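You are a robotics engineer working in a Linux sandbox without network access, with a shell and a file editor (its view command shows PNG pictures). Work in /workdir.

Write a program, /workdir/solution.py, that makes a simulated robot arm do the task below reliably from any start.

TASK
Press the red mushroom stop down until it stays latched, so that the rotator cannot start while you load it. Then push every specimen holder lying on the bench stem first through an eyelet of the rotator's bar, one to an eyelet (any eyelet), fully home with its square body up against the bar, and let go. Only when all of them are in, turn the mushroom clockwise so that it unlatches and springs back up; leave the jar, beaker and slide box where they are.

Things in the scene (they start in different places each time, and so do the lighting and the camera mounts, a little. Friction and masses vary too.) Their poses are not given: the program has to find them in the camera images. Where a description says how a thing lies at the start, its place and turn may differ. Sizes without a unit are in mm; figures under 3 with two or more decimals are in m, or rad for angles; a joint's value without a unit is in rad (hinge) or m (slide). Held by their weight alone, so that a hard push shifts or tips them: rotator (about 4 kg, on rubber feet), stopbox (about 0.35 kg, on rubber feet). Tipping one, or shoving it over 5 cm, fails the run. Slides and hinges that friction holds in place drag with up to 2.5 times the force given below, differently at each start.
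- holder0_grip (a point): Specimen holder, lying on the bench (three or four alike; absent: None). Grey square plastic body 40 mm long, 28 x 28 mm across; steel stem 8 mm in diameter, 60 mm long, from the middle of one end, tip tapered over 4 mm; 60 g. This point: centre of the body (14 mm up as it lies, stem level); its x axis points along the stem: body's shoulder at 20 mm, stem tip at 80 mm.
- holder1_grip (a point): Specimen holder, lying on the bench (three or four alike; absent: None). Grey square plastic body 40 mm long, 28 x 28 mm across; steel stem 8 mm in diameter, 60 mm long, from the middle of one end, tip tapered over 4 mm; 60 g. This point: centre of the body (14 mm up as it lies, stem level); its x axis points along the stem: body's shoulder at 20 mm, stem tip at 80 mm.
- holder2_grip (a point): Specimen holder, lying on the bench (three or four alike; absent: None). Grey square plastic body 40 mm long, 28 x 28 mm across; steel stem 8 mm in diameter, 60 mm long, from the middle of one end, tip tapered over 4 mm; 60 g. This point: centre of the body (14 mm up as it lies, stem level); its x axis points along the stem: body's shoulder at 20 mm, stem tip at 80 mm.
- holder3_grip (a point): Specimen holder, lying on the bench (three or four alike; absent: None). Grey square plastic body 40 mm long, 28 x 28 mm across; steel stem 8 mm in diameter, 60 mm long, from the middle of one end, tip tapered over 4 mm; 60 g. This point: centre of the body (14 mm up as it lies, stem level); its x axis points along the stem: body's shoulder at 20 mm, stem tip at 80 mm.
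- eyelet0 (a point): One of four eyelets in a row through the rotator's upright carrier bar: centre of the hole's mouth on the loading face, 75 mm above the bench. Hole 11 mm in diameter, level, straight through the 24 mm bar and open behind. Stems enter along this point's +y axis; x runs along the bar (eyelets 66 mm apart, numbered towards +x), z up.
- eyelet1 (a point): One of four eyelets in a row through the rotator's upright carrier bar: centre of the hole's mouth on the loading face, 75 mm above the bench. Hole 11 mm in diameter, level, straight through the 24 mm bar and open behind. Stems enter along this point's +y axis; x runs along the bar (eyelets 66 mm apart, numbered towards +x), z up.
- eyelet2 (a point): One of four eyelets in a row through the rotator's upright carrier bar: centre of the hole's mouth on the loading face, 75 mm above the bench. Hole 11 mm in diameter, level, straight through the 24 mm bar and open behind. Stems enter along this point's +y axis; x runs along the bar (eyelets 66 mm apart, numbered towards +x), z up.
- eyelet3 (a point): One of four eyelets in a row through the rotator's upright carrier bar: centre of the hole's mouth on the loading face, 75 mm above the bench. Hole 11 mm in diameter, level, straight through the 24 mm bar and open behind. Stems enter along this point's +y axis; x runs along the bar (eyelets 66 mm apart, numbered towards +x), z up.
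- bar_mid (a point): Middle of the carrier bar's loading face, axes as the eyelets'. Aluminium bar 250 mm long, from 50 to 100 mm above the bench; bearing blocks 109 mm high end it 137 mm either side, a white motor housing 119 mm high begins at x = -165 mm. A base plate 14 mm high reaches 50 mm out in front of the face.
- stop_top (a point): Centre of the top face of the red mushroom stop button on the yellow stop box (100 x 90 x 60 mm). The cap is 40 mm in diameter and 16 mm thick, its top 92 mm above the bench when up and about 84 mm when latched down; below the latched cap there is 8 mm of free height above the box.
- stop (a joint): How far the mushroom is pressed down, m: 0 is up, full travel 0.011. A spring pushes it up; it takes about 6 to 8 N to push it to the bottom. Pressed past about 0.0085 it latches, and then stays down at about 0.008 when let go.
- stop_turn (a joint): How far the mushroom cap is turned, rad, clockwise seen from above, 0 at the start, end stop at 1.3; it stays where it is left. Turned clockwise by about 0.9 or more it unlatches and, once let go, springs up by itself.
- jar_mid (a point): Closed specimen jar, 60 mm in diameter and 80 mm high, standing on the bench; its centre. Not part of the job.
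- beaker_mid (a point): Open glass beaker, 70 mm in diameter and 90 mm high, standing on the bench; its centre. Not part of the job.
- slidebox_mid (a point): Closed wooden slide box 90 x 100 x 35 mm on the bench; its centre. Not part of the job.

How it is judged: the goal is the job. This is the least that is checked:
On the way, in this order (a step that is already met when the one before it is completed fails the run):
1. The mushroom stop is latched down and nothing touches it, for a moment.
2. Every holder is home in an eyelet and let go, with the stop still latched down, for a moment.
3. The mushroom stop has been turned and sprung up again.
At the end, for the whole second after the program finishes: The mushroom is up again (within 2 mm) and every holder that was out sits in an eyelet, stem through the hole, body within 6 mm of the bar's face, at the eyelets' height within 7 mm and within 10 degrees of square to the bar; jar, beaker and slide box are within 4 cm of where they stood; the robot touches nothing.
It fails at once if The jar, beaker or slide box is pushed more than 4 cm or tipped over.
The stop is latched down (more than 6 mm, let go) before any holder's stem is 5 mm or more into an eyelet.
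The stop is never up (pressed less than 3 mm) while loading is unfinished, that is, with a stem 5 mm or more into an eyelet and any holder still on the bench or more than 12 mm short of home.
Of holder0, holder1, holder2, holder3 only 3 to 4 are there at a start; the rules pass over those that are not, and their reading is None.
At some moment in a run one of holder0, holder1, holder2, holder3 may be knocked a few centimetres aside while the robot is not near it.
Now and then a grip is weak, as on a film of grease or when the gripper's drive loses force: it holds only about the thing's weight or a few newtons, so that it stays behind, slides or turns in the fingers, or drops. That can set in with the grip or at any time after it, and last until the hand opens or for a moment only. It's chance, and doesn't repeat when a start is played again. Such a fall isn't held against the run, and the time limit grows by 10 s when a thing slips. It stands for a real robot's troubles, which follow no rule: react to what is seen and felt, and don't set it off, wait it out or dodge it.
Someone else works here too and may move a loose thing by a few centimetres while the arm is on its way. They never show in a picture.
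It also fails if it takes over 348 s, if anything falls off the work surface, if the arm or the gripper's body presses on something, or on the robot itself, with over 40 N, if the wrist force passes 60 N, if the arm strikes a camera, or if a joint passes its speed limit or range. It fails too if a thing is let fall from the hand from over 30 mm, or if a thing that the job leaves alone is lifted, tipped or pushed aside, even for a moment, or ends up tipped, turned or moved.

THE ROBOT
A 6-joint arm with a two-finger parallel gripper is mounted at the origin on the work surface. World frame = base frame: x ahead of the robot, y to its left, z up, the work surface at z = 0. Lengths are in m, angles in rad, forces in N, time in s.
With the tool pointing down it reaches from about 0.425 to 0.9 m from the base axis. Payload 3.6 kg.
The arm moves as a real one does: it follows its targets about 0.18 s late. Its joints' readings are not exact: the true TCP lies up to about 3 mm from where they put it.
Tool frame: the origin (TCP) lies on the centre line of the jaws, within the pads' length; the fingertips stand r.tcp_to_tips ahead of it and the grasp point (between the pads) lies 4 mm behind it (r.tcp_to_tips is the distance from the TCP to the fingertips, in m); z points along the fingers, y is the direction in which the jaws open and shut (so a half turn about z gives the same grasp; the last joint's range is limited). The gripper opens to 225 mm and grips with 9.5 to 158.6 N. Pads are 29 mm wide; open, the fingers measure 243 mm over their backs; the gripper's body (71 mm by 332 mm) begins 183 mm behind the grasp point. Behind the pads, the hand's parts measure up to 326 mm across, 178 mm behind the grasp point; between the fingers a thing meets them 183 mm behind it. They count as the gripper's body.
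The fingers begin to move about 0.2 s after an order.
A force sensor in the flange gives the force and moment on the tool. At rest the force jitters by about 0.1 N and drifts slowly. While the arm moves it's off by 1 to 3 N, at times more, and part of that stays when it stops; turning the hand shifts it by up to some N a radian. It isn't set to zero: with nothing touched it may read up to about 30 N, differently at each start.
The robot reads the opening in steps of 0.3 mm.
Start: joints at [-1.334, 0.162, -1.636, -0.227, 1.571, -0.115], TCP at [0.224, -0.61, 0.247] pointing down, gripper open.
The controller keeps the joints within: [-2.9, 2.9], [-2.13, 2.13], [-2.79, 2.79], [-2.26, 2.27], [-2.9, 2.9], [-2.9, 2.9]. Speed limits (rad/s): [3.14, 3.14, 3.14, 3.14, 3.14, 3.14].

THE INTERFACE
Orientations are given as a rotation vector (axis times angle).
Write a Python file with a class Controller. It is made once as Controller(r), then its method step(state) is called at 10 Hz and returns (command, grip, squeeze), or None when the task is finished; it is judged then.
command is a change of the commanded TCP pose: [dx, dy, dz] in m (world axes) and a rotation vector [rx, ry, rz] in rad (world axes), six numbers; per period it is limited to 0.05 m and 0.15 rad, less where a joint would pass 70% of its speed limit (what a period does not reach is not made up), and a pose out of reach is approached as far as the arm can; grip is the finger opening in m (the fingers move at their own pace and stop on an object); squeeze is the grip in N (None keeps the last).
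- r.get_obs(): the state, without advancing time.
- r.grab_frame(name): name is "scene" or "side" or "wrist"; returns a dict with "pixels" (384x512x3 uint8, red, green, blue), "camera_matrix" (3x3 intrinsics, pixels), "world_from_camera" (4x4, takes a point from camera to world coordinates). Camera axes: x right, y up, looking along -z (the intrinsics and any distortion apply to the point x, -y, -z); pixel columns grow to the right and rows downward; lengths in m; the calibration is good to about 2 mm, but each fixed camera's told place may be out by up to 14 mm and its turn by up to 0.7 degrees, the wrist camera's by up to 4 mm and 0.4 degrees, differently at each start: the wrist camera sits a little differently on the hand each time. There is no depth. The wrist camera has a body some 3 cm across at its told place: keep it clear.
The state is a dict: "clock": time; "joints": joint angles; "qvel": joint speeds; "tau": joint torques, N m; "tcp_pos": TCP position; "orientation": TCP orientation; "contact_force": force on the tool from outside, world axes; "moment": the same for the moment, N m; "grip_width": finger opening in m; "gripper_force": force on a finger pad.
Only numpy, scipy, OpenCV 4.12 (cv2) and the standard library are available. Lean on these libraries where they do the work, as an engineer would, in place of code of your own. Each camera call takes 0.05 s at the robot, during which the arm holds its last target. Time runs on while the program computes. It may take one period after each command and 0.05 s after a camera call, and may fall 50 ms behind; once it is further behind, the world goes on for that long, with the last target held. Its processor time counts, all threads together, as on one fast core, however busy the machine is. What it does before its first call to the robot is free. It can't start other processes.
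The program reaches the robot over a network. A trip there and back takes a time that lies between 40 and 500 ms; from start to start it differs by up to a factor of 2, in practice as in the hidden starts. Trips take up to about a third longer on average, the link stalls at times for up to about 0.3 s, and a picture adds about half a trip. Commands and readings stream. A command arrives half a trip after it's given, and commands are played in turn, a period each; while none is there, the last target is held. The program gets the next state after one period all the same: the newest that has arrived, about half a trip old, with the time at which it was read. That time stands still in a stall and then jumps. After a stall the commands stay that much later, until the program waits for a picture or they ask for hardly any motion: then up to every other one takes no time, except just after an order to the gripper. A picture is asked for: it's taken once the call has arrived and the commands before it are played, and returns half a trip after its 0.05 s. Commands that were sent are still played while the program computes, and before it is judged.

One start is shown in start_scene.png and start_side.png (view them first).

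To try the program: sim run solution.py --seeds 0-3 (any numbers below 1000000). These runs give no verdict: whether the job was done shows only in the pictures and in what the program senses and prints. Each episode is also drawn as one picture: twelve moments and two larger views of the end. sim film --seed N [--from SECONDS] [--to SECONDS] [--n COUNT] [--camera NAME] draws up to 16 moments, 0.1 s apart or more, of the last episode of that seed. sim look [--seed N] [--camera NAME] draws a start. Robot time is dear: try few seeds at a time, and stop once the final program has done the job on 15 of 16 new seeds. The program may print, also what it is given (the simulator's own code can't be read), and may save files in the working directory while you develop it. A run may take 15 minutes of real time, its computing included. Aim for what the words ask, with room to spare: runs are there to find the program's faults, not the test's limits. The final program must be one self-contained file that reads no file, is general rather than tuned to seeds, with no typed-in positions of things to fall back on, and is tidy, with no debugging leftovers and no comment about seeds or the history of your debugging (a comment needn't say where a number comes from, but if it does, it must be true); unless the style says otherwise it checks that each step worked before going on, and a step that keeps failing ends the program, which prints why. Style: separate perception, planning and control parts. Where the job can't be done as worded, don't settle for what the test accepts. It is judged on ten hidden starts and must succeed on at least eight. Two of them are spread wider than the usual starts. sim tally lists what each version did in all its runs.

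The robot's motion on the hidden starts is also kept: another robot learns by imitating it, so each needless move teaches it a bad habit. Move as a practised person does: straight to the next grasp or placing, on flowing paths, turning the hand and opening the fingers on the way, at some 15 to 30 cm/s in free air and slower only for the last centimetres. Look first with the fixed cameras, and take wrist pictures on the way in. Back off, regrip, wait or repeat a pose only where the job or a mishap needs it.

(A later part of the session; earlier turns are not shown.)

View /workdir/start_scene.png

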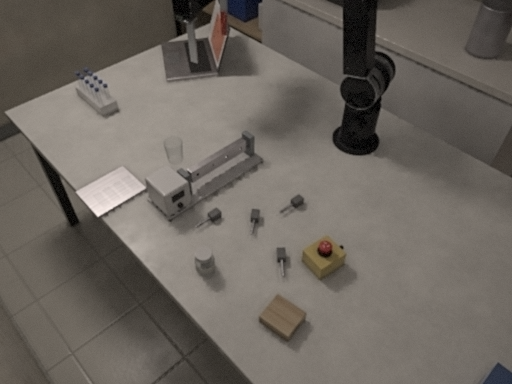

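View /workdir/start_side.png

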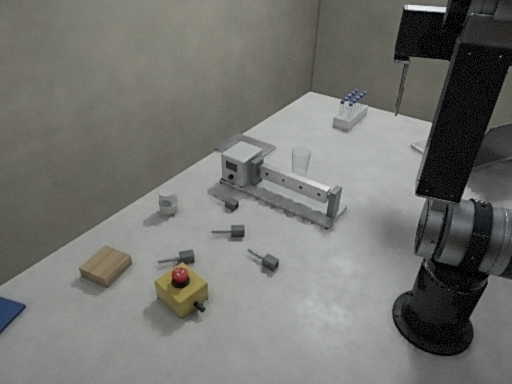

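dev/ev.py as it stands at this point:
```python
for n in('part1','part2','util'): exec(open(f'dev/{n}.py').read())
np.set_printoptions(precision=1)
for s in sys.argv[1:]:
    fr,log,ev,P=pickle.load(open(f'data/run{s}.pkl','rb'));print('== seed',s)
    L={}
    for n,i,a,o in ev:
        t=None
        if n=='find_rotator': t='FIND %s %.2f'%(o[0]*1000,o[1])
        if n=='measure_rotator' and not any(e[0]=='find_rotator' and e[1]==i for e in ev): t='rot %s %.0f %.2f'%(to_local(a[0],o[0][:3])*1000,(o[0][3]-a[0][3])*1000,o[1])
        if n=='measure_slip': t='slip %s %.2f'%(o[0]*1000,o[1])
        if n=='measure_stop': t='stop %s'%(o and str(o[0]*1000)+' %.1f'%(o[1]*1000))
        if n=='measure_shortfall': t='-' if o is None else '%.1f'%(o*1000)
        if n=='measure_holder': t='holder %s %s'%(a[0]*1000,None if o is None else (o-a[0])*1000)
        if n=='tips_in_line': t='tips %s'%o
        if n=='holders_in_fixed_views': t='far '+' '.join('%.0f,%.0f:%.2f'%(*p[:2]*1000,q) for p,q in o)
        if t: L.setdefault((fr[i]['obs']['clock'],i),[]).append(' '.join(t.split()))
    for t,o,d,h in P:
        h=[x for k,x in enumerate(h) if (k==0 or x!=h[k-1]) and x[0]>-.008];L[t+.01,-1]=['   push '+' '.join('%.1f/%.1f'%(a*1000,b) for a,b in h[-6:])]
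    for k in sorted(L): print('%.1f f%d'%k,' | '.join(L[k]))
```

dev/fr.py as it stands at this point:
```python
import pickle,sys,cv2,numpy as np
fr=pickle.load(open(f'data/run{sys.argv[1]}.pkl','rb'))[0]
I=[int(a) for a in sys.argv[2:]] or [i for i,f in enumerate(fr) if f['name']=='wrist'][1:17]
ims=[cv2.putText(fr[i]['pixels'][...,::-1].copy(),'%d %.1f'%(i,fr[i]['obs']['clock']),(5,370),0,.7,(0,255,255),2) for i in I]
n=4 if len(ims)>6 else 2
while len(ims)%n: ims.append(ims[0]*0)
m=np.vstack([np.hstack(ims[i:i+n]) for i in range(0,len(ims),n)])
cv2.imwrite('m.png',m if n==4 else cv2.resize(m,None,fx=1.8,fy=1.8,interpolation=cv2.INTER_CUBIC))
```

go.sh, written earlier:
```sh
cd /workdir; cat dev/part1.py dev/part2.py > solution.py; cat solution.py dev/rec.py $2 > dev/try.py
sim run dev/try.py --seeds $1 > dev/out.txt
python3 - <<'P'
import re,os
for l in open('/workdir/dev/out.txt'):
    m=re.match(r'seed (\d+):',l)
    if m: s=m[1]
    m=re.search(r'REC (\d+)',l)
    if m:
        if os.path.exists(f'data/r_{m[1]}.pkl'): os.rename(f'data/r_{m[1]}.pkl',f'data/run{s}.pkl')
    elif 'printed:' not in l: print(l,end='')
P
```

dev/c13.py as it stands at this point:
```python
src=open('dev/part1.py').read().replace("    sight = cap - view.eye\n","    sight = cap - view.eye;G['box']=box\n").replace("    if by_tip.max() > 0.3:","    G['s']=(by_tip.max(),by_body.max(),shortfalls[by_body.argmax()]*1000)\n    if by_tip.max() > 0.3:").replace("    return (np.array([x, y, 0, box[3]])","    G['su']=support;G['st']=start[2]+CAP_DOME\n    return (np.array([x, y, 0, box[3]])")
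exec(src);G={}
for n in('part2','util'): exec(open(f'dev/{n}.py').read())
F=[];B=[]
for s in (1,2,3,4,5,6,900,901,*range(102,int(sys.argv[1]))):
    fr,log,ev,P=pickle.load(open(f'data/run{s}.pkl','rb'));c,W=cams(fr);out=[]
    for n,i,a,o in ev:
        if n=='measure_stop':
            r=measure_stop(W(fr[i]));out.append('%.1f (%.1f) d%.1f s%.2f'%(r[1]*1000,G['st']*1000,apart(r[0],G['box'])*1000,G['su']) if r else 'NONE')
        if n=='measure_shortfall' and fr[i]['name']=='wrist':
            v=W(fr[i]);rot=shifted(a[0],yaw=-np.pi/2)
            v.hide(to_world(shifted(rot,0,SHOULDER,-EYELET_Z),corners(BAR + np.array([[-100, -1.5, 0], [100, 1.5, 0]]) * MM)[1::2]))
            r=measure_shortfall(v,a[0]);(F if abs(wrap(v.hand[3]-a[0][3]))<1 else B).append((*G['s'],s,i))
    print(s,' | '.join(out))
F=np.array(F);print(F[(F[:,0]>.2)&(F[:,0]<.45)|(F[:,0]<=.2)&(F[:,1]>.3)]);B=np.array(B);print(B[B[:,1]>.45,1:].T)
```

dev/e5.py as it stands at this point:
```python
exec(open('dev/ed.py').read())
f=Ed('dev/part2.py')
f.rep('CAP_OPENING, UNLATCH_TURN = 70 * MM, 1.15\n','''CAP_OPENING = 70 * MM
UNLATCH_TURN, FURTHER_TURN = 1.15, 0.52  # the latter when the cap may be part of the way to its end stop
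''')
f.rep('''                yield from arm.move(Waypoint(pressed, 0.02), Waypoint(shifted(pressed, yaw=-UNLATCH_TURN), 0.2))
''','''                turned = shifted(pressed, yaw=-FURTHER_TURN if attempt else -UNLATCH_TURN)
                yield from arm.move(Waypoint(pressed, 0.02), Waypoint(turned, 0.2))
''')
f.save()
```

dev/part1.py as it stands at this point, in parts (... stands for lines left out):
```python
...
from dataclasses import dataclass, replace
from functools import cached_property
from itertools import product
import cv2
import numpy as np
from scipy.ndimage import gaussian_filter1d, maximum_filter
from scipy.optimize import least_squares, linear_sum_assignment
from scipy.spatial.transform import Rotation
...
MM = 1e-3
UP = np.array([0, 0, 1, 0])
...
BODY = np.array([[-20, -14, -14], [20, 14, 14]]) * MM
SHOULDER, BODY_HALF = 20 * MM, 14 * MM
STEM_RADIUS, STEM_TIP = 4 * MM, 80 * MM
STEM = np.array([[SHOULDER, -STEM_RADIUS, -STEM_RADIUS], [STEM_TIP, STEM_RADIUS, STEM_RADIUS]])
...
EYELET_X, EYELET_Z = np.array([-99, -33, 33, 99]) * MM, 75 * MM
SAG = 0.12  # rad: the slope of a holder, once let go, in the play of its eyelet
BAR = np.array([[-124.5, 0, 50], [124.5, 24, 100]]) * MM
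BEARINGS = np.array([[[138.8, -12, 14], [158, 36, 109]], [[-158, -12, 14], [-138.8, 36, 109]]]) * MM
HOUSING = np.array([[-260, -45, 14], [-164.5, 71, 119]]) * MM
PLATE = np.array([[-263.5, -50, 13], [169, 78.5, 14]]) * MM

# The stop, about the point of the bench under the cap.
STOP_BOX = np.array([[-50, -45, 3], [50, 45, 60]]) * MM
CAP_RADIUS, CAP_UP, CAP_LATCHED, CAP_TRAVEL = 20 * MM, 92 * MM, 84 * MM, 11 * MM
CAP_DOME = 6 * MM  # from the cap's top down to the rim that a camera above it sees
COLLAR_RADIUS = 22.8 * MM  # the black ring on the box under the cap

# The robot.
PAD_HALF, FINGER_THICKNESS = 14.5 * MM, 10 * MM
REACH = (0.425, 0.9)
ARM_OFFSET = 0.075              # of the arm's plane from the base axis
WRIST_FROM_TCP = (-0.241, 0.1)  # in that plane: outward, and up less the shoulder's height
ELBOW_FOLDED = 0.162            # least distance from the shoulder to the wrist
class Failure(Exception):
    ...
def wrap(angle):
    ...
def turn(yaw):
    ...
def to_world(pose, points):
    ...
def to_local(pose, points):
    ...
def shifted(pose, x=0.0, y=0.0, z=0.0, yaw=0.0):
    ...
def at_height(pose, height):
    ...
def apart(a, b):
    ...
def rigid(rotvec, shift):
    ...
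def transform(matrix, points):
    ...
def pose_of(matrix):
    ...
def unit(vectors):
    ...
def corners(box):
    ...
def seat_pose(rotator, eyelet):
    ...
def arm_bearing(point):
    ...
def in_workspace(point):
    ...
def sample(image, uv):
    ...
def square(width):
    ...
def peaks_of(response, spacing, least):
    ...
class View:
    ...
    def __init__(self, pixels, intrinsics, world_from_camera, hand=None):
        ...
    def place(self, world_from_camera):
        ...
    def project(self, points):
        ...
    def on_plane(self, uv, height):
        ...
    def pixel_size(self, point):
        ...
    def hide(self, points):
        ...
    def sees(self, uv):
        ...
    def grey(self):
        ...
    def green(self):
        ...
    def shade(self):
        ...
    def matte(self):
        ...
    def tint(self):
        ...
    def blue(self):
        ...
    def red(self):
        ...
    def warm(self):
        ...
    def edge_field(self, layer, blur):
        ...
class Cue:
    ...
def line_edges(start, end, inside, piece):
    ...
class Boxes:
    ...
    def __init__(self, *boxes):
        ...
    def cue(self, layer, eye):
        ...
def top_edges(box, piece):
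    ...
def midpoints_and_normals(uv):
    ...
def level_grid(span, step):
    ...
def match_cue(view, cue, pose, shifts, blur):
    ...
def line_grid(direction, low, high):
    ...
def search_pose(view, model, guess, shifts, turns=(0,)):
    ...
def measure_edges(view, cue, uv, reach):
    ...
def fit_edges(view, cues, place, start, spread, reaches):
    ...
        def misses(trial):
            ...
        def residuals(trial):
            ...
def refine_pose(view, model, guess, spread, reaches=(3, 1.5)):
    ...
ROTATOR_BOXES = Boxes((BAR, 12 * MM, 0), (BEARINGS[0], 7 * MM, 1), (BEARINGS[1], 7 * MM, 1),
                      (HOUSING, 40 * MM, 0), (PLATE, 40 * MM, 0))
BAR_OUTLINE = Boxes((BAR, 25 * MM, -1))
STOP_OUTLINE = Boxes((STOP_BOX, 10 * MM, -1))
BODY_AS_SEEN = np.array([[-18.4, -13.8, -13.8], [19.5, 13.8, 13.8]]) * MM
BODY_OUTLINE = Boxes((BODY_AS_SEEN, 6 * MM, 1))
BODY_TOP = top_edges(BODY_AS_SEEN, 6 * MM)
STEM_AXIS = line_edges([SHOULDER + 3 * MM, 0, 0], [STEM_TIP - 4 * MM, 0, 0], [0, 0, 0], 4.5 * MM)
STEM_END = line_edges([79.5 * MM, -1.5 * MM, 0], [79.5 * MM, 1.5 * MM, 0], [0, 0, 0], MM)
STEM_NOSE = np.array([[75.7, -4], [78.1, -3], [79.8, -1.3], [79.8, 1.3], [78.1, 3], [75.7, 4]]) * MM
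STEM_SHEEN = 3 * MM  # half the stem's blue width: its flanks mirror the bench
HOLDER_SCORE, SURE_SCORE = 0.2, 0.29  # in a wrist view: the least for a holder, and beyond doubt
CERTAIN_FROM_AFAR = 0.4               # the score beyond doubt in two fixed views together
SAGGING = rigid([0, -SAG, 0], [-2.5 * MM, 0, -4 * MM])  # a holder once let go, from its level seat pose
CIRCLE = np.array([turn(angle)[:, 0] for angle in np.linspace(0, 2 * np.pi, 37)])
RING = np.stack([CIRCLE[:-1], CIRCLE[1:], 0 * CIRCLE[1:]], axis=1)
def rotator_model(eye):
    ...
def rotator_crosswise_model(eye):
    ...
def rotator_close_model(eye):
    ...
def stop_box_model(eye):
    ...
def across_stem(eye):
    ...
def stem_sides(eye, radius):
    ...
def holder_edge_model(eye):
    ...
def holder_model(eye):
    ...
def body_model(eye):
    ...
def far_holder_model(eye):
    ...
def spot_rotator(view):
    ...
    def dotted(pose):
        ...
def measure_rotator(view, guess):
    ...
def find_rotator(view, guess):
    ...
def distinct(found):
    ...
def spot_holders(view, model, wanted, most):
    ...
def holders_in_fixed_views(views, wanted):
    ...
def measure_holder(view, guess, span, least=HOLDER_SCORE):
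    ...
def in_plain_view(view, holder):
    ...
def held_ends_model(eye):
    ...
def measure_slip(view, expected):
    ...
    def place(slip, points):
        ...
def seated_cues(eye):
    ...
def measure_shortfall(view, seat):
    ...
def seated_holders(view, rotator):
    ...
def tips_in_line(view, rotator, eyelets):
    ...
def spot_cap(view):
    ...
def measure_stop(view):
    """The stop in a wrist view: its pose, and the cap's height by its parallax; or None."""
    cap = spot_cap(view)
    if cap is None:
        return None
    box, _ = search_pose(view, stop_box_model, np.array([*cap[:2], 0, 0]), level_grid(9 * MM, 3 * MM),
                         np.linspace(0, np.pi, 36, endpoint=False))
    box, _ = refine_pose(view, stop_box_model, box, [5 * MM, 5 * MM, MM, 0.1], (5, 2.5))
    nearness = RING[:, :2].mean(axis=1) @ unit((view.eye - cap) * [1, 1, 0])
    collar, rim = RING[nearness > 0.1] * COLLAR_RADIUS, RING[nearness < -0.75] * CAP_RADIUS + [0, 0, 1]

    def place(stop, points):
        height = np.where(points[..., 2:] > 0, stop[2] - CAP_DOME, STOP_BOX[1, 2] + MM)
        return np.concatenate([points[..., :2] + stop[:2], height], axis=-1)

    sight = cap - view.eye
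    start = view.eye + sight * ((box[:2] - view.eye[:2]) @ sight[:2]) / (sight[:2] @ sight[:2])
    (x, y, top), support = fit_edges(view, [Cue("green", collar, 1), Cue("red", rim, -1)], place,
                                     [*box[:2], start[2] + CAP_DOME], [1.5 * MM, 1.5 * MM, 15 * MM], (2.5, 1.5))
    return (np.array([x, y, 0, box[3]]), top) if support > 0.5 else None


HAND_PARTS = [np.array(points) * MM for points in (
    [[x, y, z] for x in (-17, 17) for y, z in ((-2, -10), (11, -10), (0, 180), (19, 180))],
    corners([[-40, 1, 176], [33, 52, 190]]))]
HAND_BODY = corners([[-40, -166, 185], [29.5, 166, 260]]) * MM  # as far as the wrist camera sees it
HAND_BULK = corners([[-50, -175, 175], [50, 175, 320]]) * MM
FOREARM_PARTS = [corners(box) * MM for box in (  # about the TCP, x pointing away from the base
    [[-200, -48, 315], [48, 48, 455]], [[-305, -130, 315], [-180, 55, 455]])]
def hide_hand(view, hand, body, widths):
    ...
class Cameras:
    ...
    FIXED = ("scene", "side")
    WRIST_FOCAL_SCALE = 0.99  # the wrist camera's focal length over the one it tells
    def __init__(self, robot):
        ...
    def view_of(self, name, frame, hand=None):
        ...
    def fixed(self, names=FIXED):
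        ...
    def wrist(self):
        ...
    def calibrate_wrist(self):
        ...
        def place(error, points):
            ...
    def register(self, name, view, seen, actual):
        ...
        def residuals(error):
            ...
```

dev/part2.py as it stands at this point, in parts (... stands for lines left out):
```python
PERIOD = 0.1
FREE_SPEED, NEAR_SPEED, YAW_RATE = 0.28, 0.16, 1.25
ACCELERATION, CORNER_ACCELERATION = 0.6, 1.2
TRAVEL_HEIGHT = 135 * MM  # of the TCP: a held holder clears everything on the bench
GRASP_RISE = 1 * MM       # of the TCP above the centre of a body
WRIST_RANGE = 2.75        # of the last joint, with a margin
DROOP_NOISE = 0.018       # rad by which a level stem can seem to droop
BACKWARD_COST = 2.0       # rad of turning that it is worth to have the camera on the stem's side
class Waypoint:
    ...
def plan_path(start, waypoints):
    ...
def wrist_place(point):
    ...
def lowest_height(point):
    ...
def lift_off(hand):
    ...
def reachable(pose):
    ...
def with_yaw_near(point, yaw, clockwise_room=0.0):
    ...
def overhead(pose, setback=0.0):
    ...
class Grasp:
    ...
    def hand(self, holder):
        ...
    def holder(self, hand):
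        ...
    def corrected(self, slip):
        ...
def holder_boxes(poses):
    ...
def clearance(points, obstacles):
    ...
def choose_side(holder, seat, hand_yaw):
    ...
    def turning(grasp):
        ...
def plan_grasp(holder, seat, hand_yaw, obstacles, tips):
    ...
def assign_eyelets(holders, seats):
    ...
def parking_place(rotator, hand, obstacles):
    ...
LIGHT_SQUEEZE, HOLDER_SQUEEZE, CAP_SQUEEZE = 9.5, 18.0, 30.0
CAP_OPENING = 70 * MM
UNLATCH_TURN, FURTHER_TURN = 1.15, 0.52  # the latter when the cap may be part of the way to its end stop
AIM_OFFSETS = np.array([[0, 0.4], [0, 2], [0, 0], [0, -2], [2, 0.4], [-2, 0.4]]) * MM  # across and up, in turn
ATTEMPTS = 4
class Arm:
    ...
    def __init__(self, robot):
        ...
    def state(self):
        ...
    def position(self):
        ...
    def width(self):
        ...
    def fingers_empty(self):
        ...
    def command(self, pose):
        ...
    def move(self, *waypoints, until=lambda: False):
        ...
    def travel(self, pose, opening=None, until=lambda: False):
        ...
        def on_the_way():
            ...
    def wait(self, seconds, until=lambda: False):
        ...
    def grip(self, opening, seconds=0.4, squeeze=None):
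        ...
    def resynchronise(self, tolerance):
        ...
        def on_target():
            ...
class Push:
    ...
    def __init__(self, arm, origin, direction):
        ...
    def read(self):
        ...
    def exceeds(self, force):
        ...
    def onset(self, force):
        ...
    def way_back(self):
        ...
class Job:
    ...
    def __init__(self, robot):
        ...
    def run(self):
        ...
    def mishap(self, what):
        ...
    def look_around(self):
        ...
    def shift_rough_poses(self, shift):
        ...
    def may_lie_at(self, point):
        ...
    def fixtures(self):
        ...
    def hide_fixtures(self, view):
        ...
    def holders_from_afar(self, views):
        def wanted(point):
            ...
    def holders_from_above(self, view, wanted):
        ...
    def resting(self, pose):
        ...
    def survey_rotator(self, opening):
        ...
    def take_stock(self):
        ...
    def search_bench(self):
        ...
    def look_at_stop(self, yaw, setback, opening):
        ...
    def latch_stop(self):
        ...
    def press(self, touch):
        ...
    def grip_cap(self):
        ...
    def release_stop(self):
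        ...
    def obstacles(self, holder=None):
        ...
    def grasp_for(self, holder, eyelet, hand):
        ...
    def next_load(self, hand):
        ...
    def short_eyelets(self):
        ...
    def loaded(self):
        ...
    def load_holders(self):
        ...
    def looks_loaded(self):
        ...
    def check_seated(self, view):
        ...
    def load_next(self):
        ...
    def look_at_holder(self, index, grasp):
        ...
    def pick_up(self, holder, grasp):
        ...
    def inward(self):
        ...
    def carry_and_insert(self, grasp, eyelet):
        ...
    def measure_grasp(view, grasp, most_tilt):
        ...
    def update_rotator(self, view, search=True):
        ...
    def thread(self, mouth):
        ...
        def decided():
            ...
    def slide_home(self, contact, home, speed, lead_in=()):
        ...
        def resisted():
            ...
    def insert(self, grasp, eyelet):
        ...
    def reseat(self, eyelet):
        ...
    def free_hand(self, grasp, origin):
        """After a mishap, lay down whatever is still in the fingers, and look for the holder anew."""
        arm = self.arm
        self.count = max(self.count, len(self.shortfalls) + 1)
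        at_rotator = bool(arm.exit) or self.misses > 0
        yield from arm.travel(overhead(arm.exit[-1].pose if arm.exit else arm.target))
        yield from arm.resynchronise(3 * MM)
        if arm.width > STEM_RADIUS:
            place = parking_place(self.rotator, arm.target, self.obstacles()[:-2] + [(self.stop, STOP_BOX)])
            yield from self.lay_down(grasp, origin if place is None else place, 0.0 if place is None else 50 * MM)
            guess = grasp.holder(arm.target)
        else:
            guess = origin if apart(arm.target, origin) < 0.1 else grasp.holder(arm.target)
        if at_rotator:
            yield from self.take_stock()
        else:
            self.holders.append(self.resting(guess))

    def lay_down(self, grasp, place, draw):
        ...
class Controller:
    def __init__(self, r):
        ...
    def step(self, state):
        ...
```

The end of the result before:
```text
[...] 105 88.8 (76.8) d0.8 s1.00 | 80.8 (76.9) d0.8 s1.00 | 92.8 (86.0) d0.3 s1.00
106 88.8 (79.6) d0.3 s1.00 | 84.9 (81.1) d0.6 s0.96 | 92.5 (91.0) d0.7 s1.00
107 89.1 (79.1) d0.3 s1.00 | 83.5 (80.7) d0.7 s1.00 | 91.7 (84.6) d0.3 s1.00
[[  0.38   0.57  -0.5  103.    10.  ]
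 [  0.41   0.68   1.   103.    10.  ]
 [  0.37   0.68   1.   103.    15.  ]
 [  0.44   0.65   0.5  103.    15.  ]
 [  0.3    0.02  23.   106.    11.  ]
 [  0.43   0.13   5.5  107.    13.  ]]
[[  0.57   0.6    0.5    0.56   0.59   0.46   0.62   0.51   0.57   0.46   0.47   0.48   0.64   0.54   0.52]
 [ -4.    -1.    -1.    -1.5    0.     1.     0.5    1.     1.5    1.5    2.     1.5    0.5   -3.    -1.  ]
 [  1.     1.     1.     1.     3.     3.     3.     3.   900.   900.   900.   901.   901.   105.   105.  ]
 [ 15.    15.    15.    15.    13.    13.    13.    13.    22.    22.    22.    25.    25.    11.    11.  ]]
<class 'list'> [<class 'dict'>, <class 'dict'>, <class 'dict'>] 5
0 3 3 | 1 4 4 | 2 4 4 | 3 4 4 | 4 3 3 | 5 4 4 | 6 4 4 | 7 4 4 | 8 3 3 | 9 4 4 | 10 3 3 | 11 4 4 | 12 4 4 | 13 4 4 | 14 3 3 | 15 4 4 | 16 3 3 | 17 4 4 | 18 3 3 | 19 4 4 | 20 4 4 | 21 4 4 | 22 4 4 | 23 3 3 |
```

```bash
cd /workdir && cat > dev/e8.py <<'E'
exec(open('dev/ed.py').read())
e=Ed('dev/part1.py');f=Ed('dev/part2.py')
e.rep('CAP_DOME = 6 * MM','CAP_DOME = 6.6 * MM')
e.rep('''    start = view.eye + sight * ((box[:2] - view.eye[:2]) @ sight[:2]) / (sight[:2] @ sight[:2])
''','''    above_box = view.eye + sight * ((box[:2] - view.eye[:2]) @ sight[:2]) / (sight[:2] @ sight[:2])
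    start = [*box[:2], above_box[2] + 1.5 * CAP_DOME]
''')
e.rep('[*box[:2], start[2] + CAP_DOME], [1.5','start, [1.5')
e.save()
f.rep('''        self.count = max(self.count, len(self.shortfalls) + 1)
        at_rotator = bool(arm.exit) or self.misses > 0
''','''        at_rotator = bool(arm.exit) or self.misses > 0
''')
f.rep('''            place = parking_place(self.rotator, arm.target, self.obstacles()[:-2] + [(self.stop, STOP_BOX)])
''','''            self.count = max(self.count, len(self.shortfalls) + 1)
            place = parking_place(self.rotator, arm.target, holder_boxes(self.holders) + [(self.stop, STOP_BOX)])
''')
f.save()
E
python3 dev/e8.py; python3 dev/c13.py 108 | head -14 | sed 's/ ([0-9.]*) d[0-9.]*//g'
cat > dev/x_fall.py <<'E'

# fault injection: the 2nd holder falls out at the eyelet's mouth; later the last holder is forgotten and must be searched for
_n={'slide':0}
_sh=Job.slide_home
def _slide(s,c,h,*a):
    _n['slide']+=1
    if _n['slide']==2:
        yield from s.arm.grip(.044,.8)
        s.holders=s.holders
        return 0.058,False
    r=yield from _sh(s,c,h,*a)
    if len(s.holders)==1 and not _n.get('lost'): _n['lost']=1;s.holders=[]
    return r
Job.slide_home=_slide
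_ts=Job.take_stock
def _stock(s):
    yield from _ts(s)
    if _n.get('lost')==1: _n['lost']=2;s.holders=[]
Job.take_stock=_stock
E
bash dev/go.sh 104 dev/x_fall.py; python3 dev/ev.py 104 | cut -c1-250; python3 dev/fr.py 104
```

View /workdir/m.png

```text
1 89.7 s1.00 | 83.7 s1.00 | 91.7 s1.00
2 93.8 s1.00 | 84.1 s1.00 | 92.4 s1.00
3 94.2 s1.00 | 83.8 s1.00 | 84.1 s1.00 | 92.1 s1.00
4 88.4 s1.00 | 85.0 s1.00 | 92.5 s1.00
5 88.1 s1.00 | 83.7 s1.00 | 83.7 s1.00 | 90.7 s1.00
6 89.0 s1.00 | 83.9 s1.00 | 83.9 s1.00 | 92.2 s1.00
900 91.2 s1.00 | 81.2 s1.00 | 85.5 s1.00 | 84.8 s1.00 | 92.9 s1.00
901 88.5 s1.00 | 84.8 s1.00 | 85.4 s1.00 | 85.3 s1.00 | 92.3 s1.00
102 89.0 s1.00 | 84.9 s1.00 | 91.3 s1.00
103 93.9 s1.00 | 85.4 s1.00 | 85.6 s1.00 | 90.8 s1.00
104 90.5 s1.00 | 84.2 s1.00 | 92.8 s1.00
105 89.2 s1.00 | 81.4 s1.00 | 93.4 s1.00
106 89.6 s1.00 | 85.5 s0.96 | 93.1 s1.00
107 89.5 s1.00 | 84.0 s1.00 | 92.3 s1.00
seed 104: ran (95.65 s, 2.34 s of it while the program computed)
  peaks (forces smoothed over 0.04 s; joint_speed as a share of its limit): {'wrist_N': 12.95, 'joint_speed': 0.47}; upsets: ['holder0 knocked at 62.0 s']
    31.2 s: the stem did not go in
    32.8 s: the holder has shifted in the fingers
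    44.6 s: the holder has shifted in the fingers
    70.1 s: a holder is unaccounted for
seed 104 drawn, picture: /workdir/pics/film_57_104.png
1 run
== seed 104
0.9 f2 far 691,172:0.71 618,-53:0.67 422,3:0.65 512,173:0.46
4.1 f3 FIND [ 481. -223.9 -2.4 3006.9] 0.72
7.4 f4 stop [465.5 468.3 0. 172. ] 89.7
7.4 f-1    push 11.8/4.5 12.3/5.8 12.8/7.3 12.6/4.4 10.6/3.4 7.8/-1.5
12.9 f5 holder [ 519.1 185.6 12.2 1667.9] [ 1.8 -15.6 -0. -64.1]
18.5 f6 slip [ 0.5 -0.3 -0. 3. -13.2] 0.79
18.5 f-1    push -6.2/0.0 -4.4/0.0 -1.9/0.1 -0.7/-0.2 1.8/0.7
20.2 f-1    push 31.3/-0.5 41.1/0.6 50.0/-0.5 54.1/-0.1 54.5/-0.2 58.6/10.2
25.0 f7 holder [ 428.9 15. 12.2 -912.5] [ -6. -14.2 -0. -6.7]
28.9 f8 slip [ 0.2 1. -0. 15. -25.8] 0.85 | rot [-1.2 -0.6 0.4] 1 0.71 | - | - | 0.5 | -
28.9 f-1    push -6.3/0.0 -4.0/0.0 -2.6/0.8 -0.3/0.6 1.4/1.4 3.1/1.3
32.8 f9 slip [-16.7 0.7 -0. 4.7 11.2] 0.33
32.9 f-1    push 69.7/0.6 72.9/1.0 75.7/0.3 77.6/0.2 80.1/0.8 81.7/1.2
38.6 f10 FIND [ 481.5 -224.6 -2.1 3007.7] 0.72 | - | - | 0.5 | - | holder [ 617.9 -56.4 12.2 -1727.9] [ 1.8 2.5 -0. -31.6] | holder [ 394.3 -126.5 12.2 -1757.9] [ 0.6 -0.6 -0. -6.3]
39.5 f12 far 621,-41:0.66 702,184:0.62 397,-111:0.41
41.1 f13 holder [ 394.9 -127.1 12.2 -1764.2] [1.5 1.2 0. 8.4]
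44.6 f14 slip [ -2. 0.4 -0.9 -0.9 -171.1] 0.91
44.7 f-1    push 69.9/0.4 72.0/0.3 75.5/0.7 79.0/0.1 79.7/0.2 82.0/0.1
50.4 f15 FIND [ 481.5 -224.7 -2.2 3007.3] 0.70 | - | - | 0.5 | - | holder [ 403.6 -63.9 12.2 -1727.9] [-0.3 1.1 -0. 26.6] | holder [ 618.8 -55. 12.2 -1727.9] [ 1. 1.4 0. -33. ]
51.3 f17 far 623,-40:0.66 698,185:0.66 403,-49:0.65
53.0 f18 holder [ 403.3 -62.8 12.2 -1701.3] [ 1.3 -0.1 0. 0.1]
56.3 f19 slip [ -0.7 0.5 0.1 1.4 -38.1] 0.86 | rot [-0.5 -1.2 -0.2] 1 0.67 | - | - | 0.0 | -
56.3 f-1    push -5.7/0.0 -5.1/0.0 -0.1/0.4 0.6/0.5 1.6/1.0 2.6/1.0
58.1 f-1    push 57.7/0.3 58.6/0.4 59.2/-0.2 59.5/1.6 59.5/2.6 59.5/3.9
62.6 f20 holder [ 619.8 -53.6 12.2 -1760.9] [ 1.6 -1.2 0. -10.4]
66.0 f21 slip [ 1.6 0.5 -0.1 1.1 -20.3] 0.86 | rot [0.4 2.5 1.8] 0 0.63 | - | - | -0.5 | 0.5
66.0 f-1    push -6.3/0.0 -4.0/-0.5 -1.8/0.4 0.1/0.8 0.7/0.4
67.5 f-1    push 49.6/1.9 54.8/0.9 57.4/1.2 58.5/1.3 59.9/2.1 60.0/8.6
70.1 f22 rot [1.2 0.2 2. ] -2 0.38 | 0.5 | - | -0.5 | 0.5
71.6 f23 FIND [ 481.6 -224.9 -1.2 3007.6] 0.77 | 0.5 | - | 0.0 | 0.5 | holder [ 394.7 -147.3 12.2 -3141.6] None
72.5 f25 far 698,185:0.66
74.0 f26 holder [ 476.7 -157.6 12.2 -247.1] None | holder [ 600.7 -174.7 12.2 -3171.6] None
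74.8 f28 far 697,184:0.69
77.1 f29 holder [ 696.6 183.9 12.2 -1757.9] [ 1.5 -15.4 0. 48.9]
81.5 f30 slip [ 1.4 0.4 0.3 -2.8 17.4] 0.89 | rot [-0.4 0.3 -0.1] -1 0.69 | 1.0 | - | 0.0 | 0.5
81.5 f-1    push -7.2/0.0 -4.9/0.0 -3.0/-0.2 -1.4/-0.6 0.6/-0.4 1.5/-0.4
83.2 f-1    push 45.1/0.6 52.4/-0.2 55.8/-0.5 58.1/0.5 59.1/0.8 59.9/7.8
85.9 f31 rot [ 1. -0. 0.2] -0 0.52 | 1.0 | 0.0 | 0.0 | 1.0
89.5 f32 stop [462.1 465.6 0. 166.8] 84.3
90.9 f33 tips True
94.3 f34 stop [462.6 465.7 0. 169.4] 92.8
```

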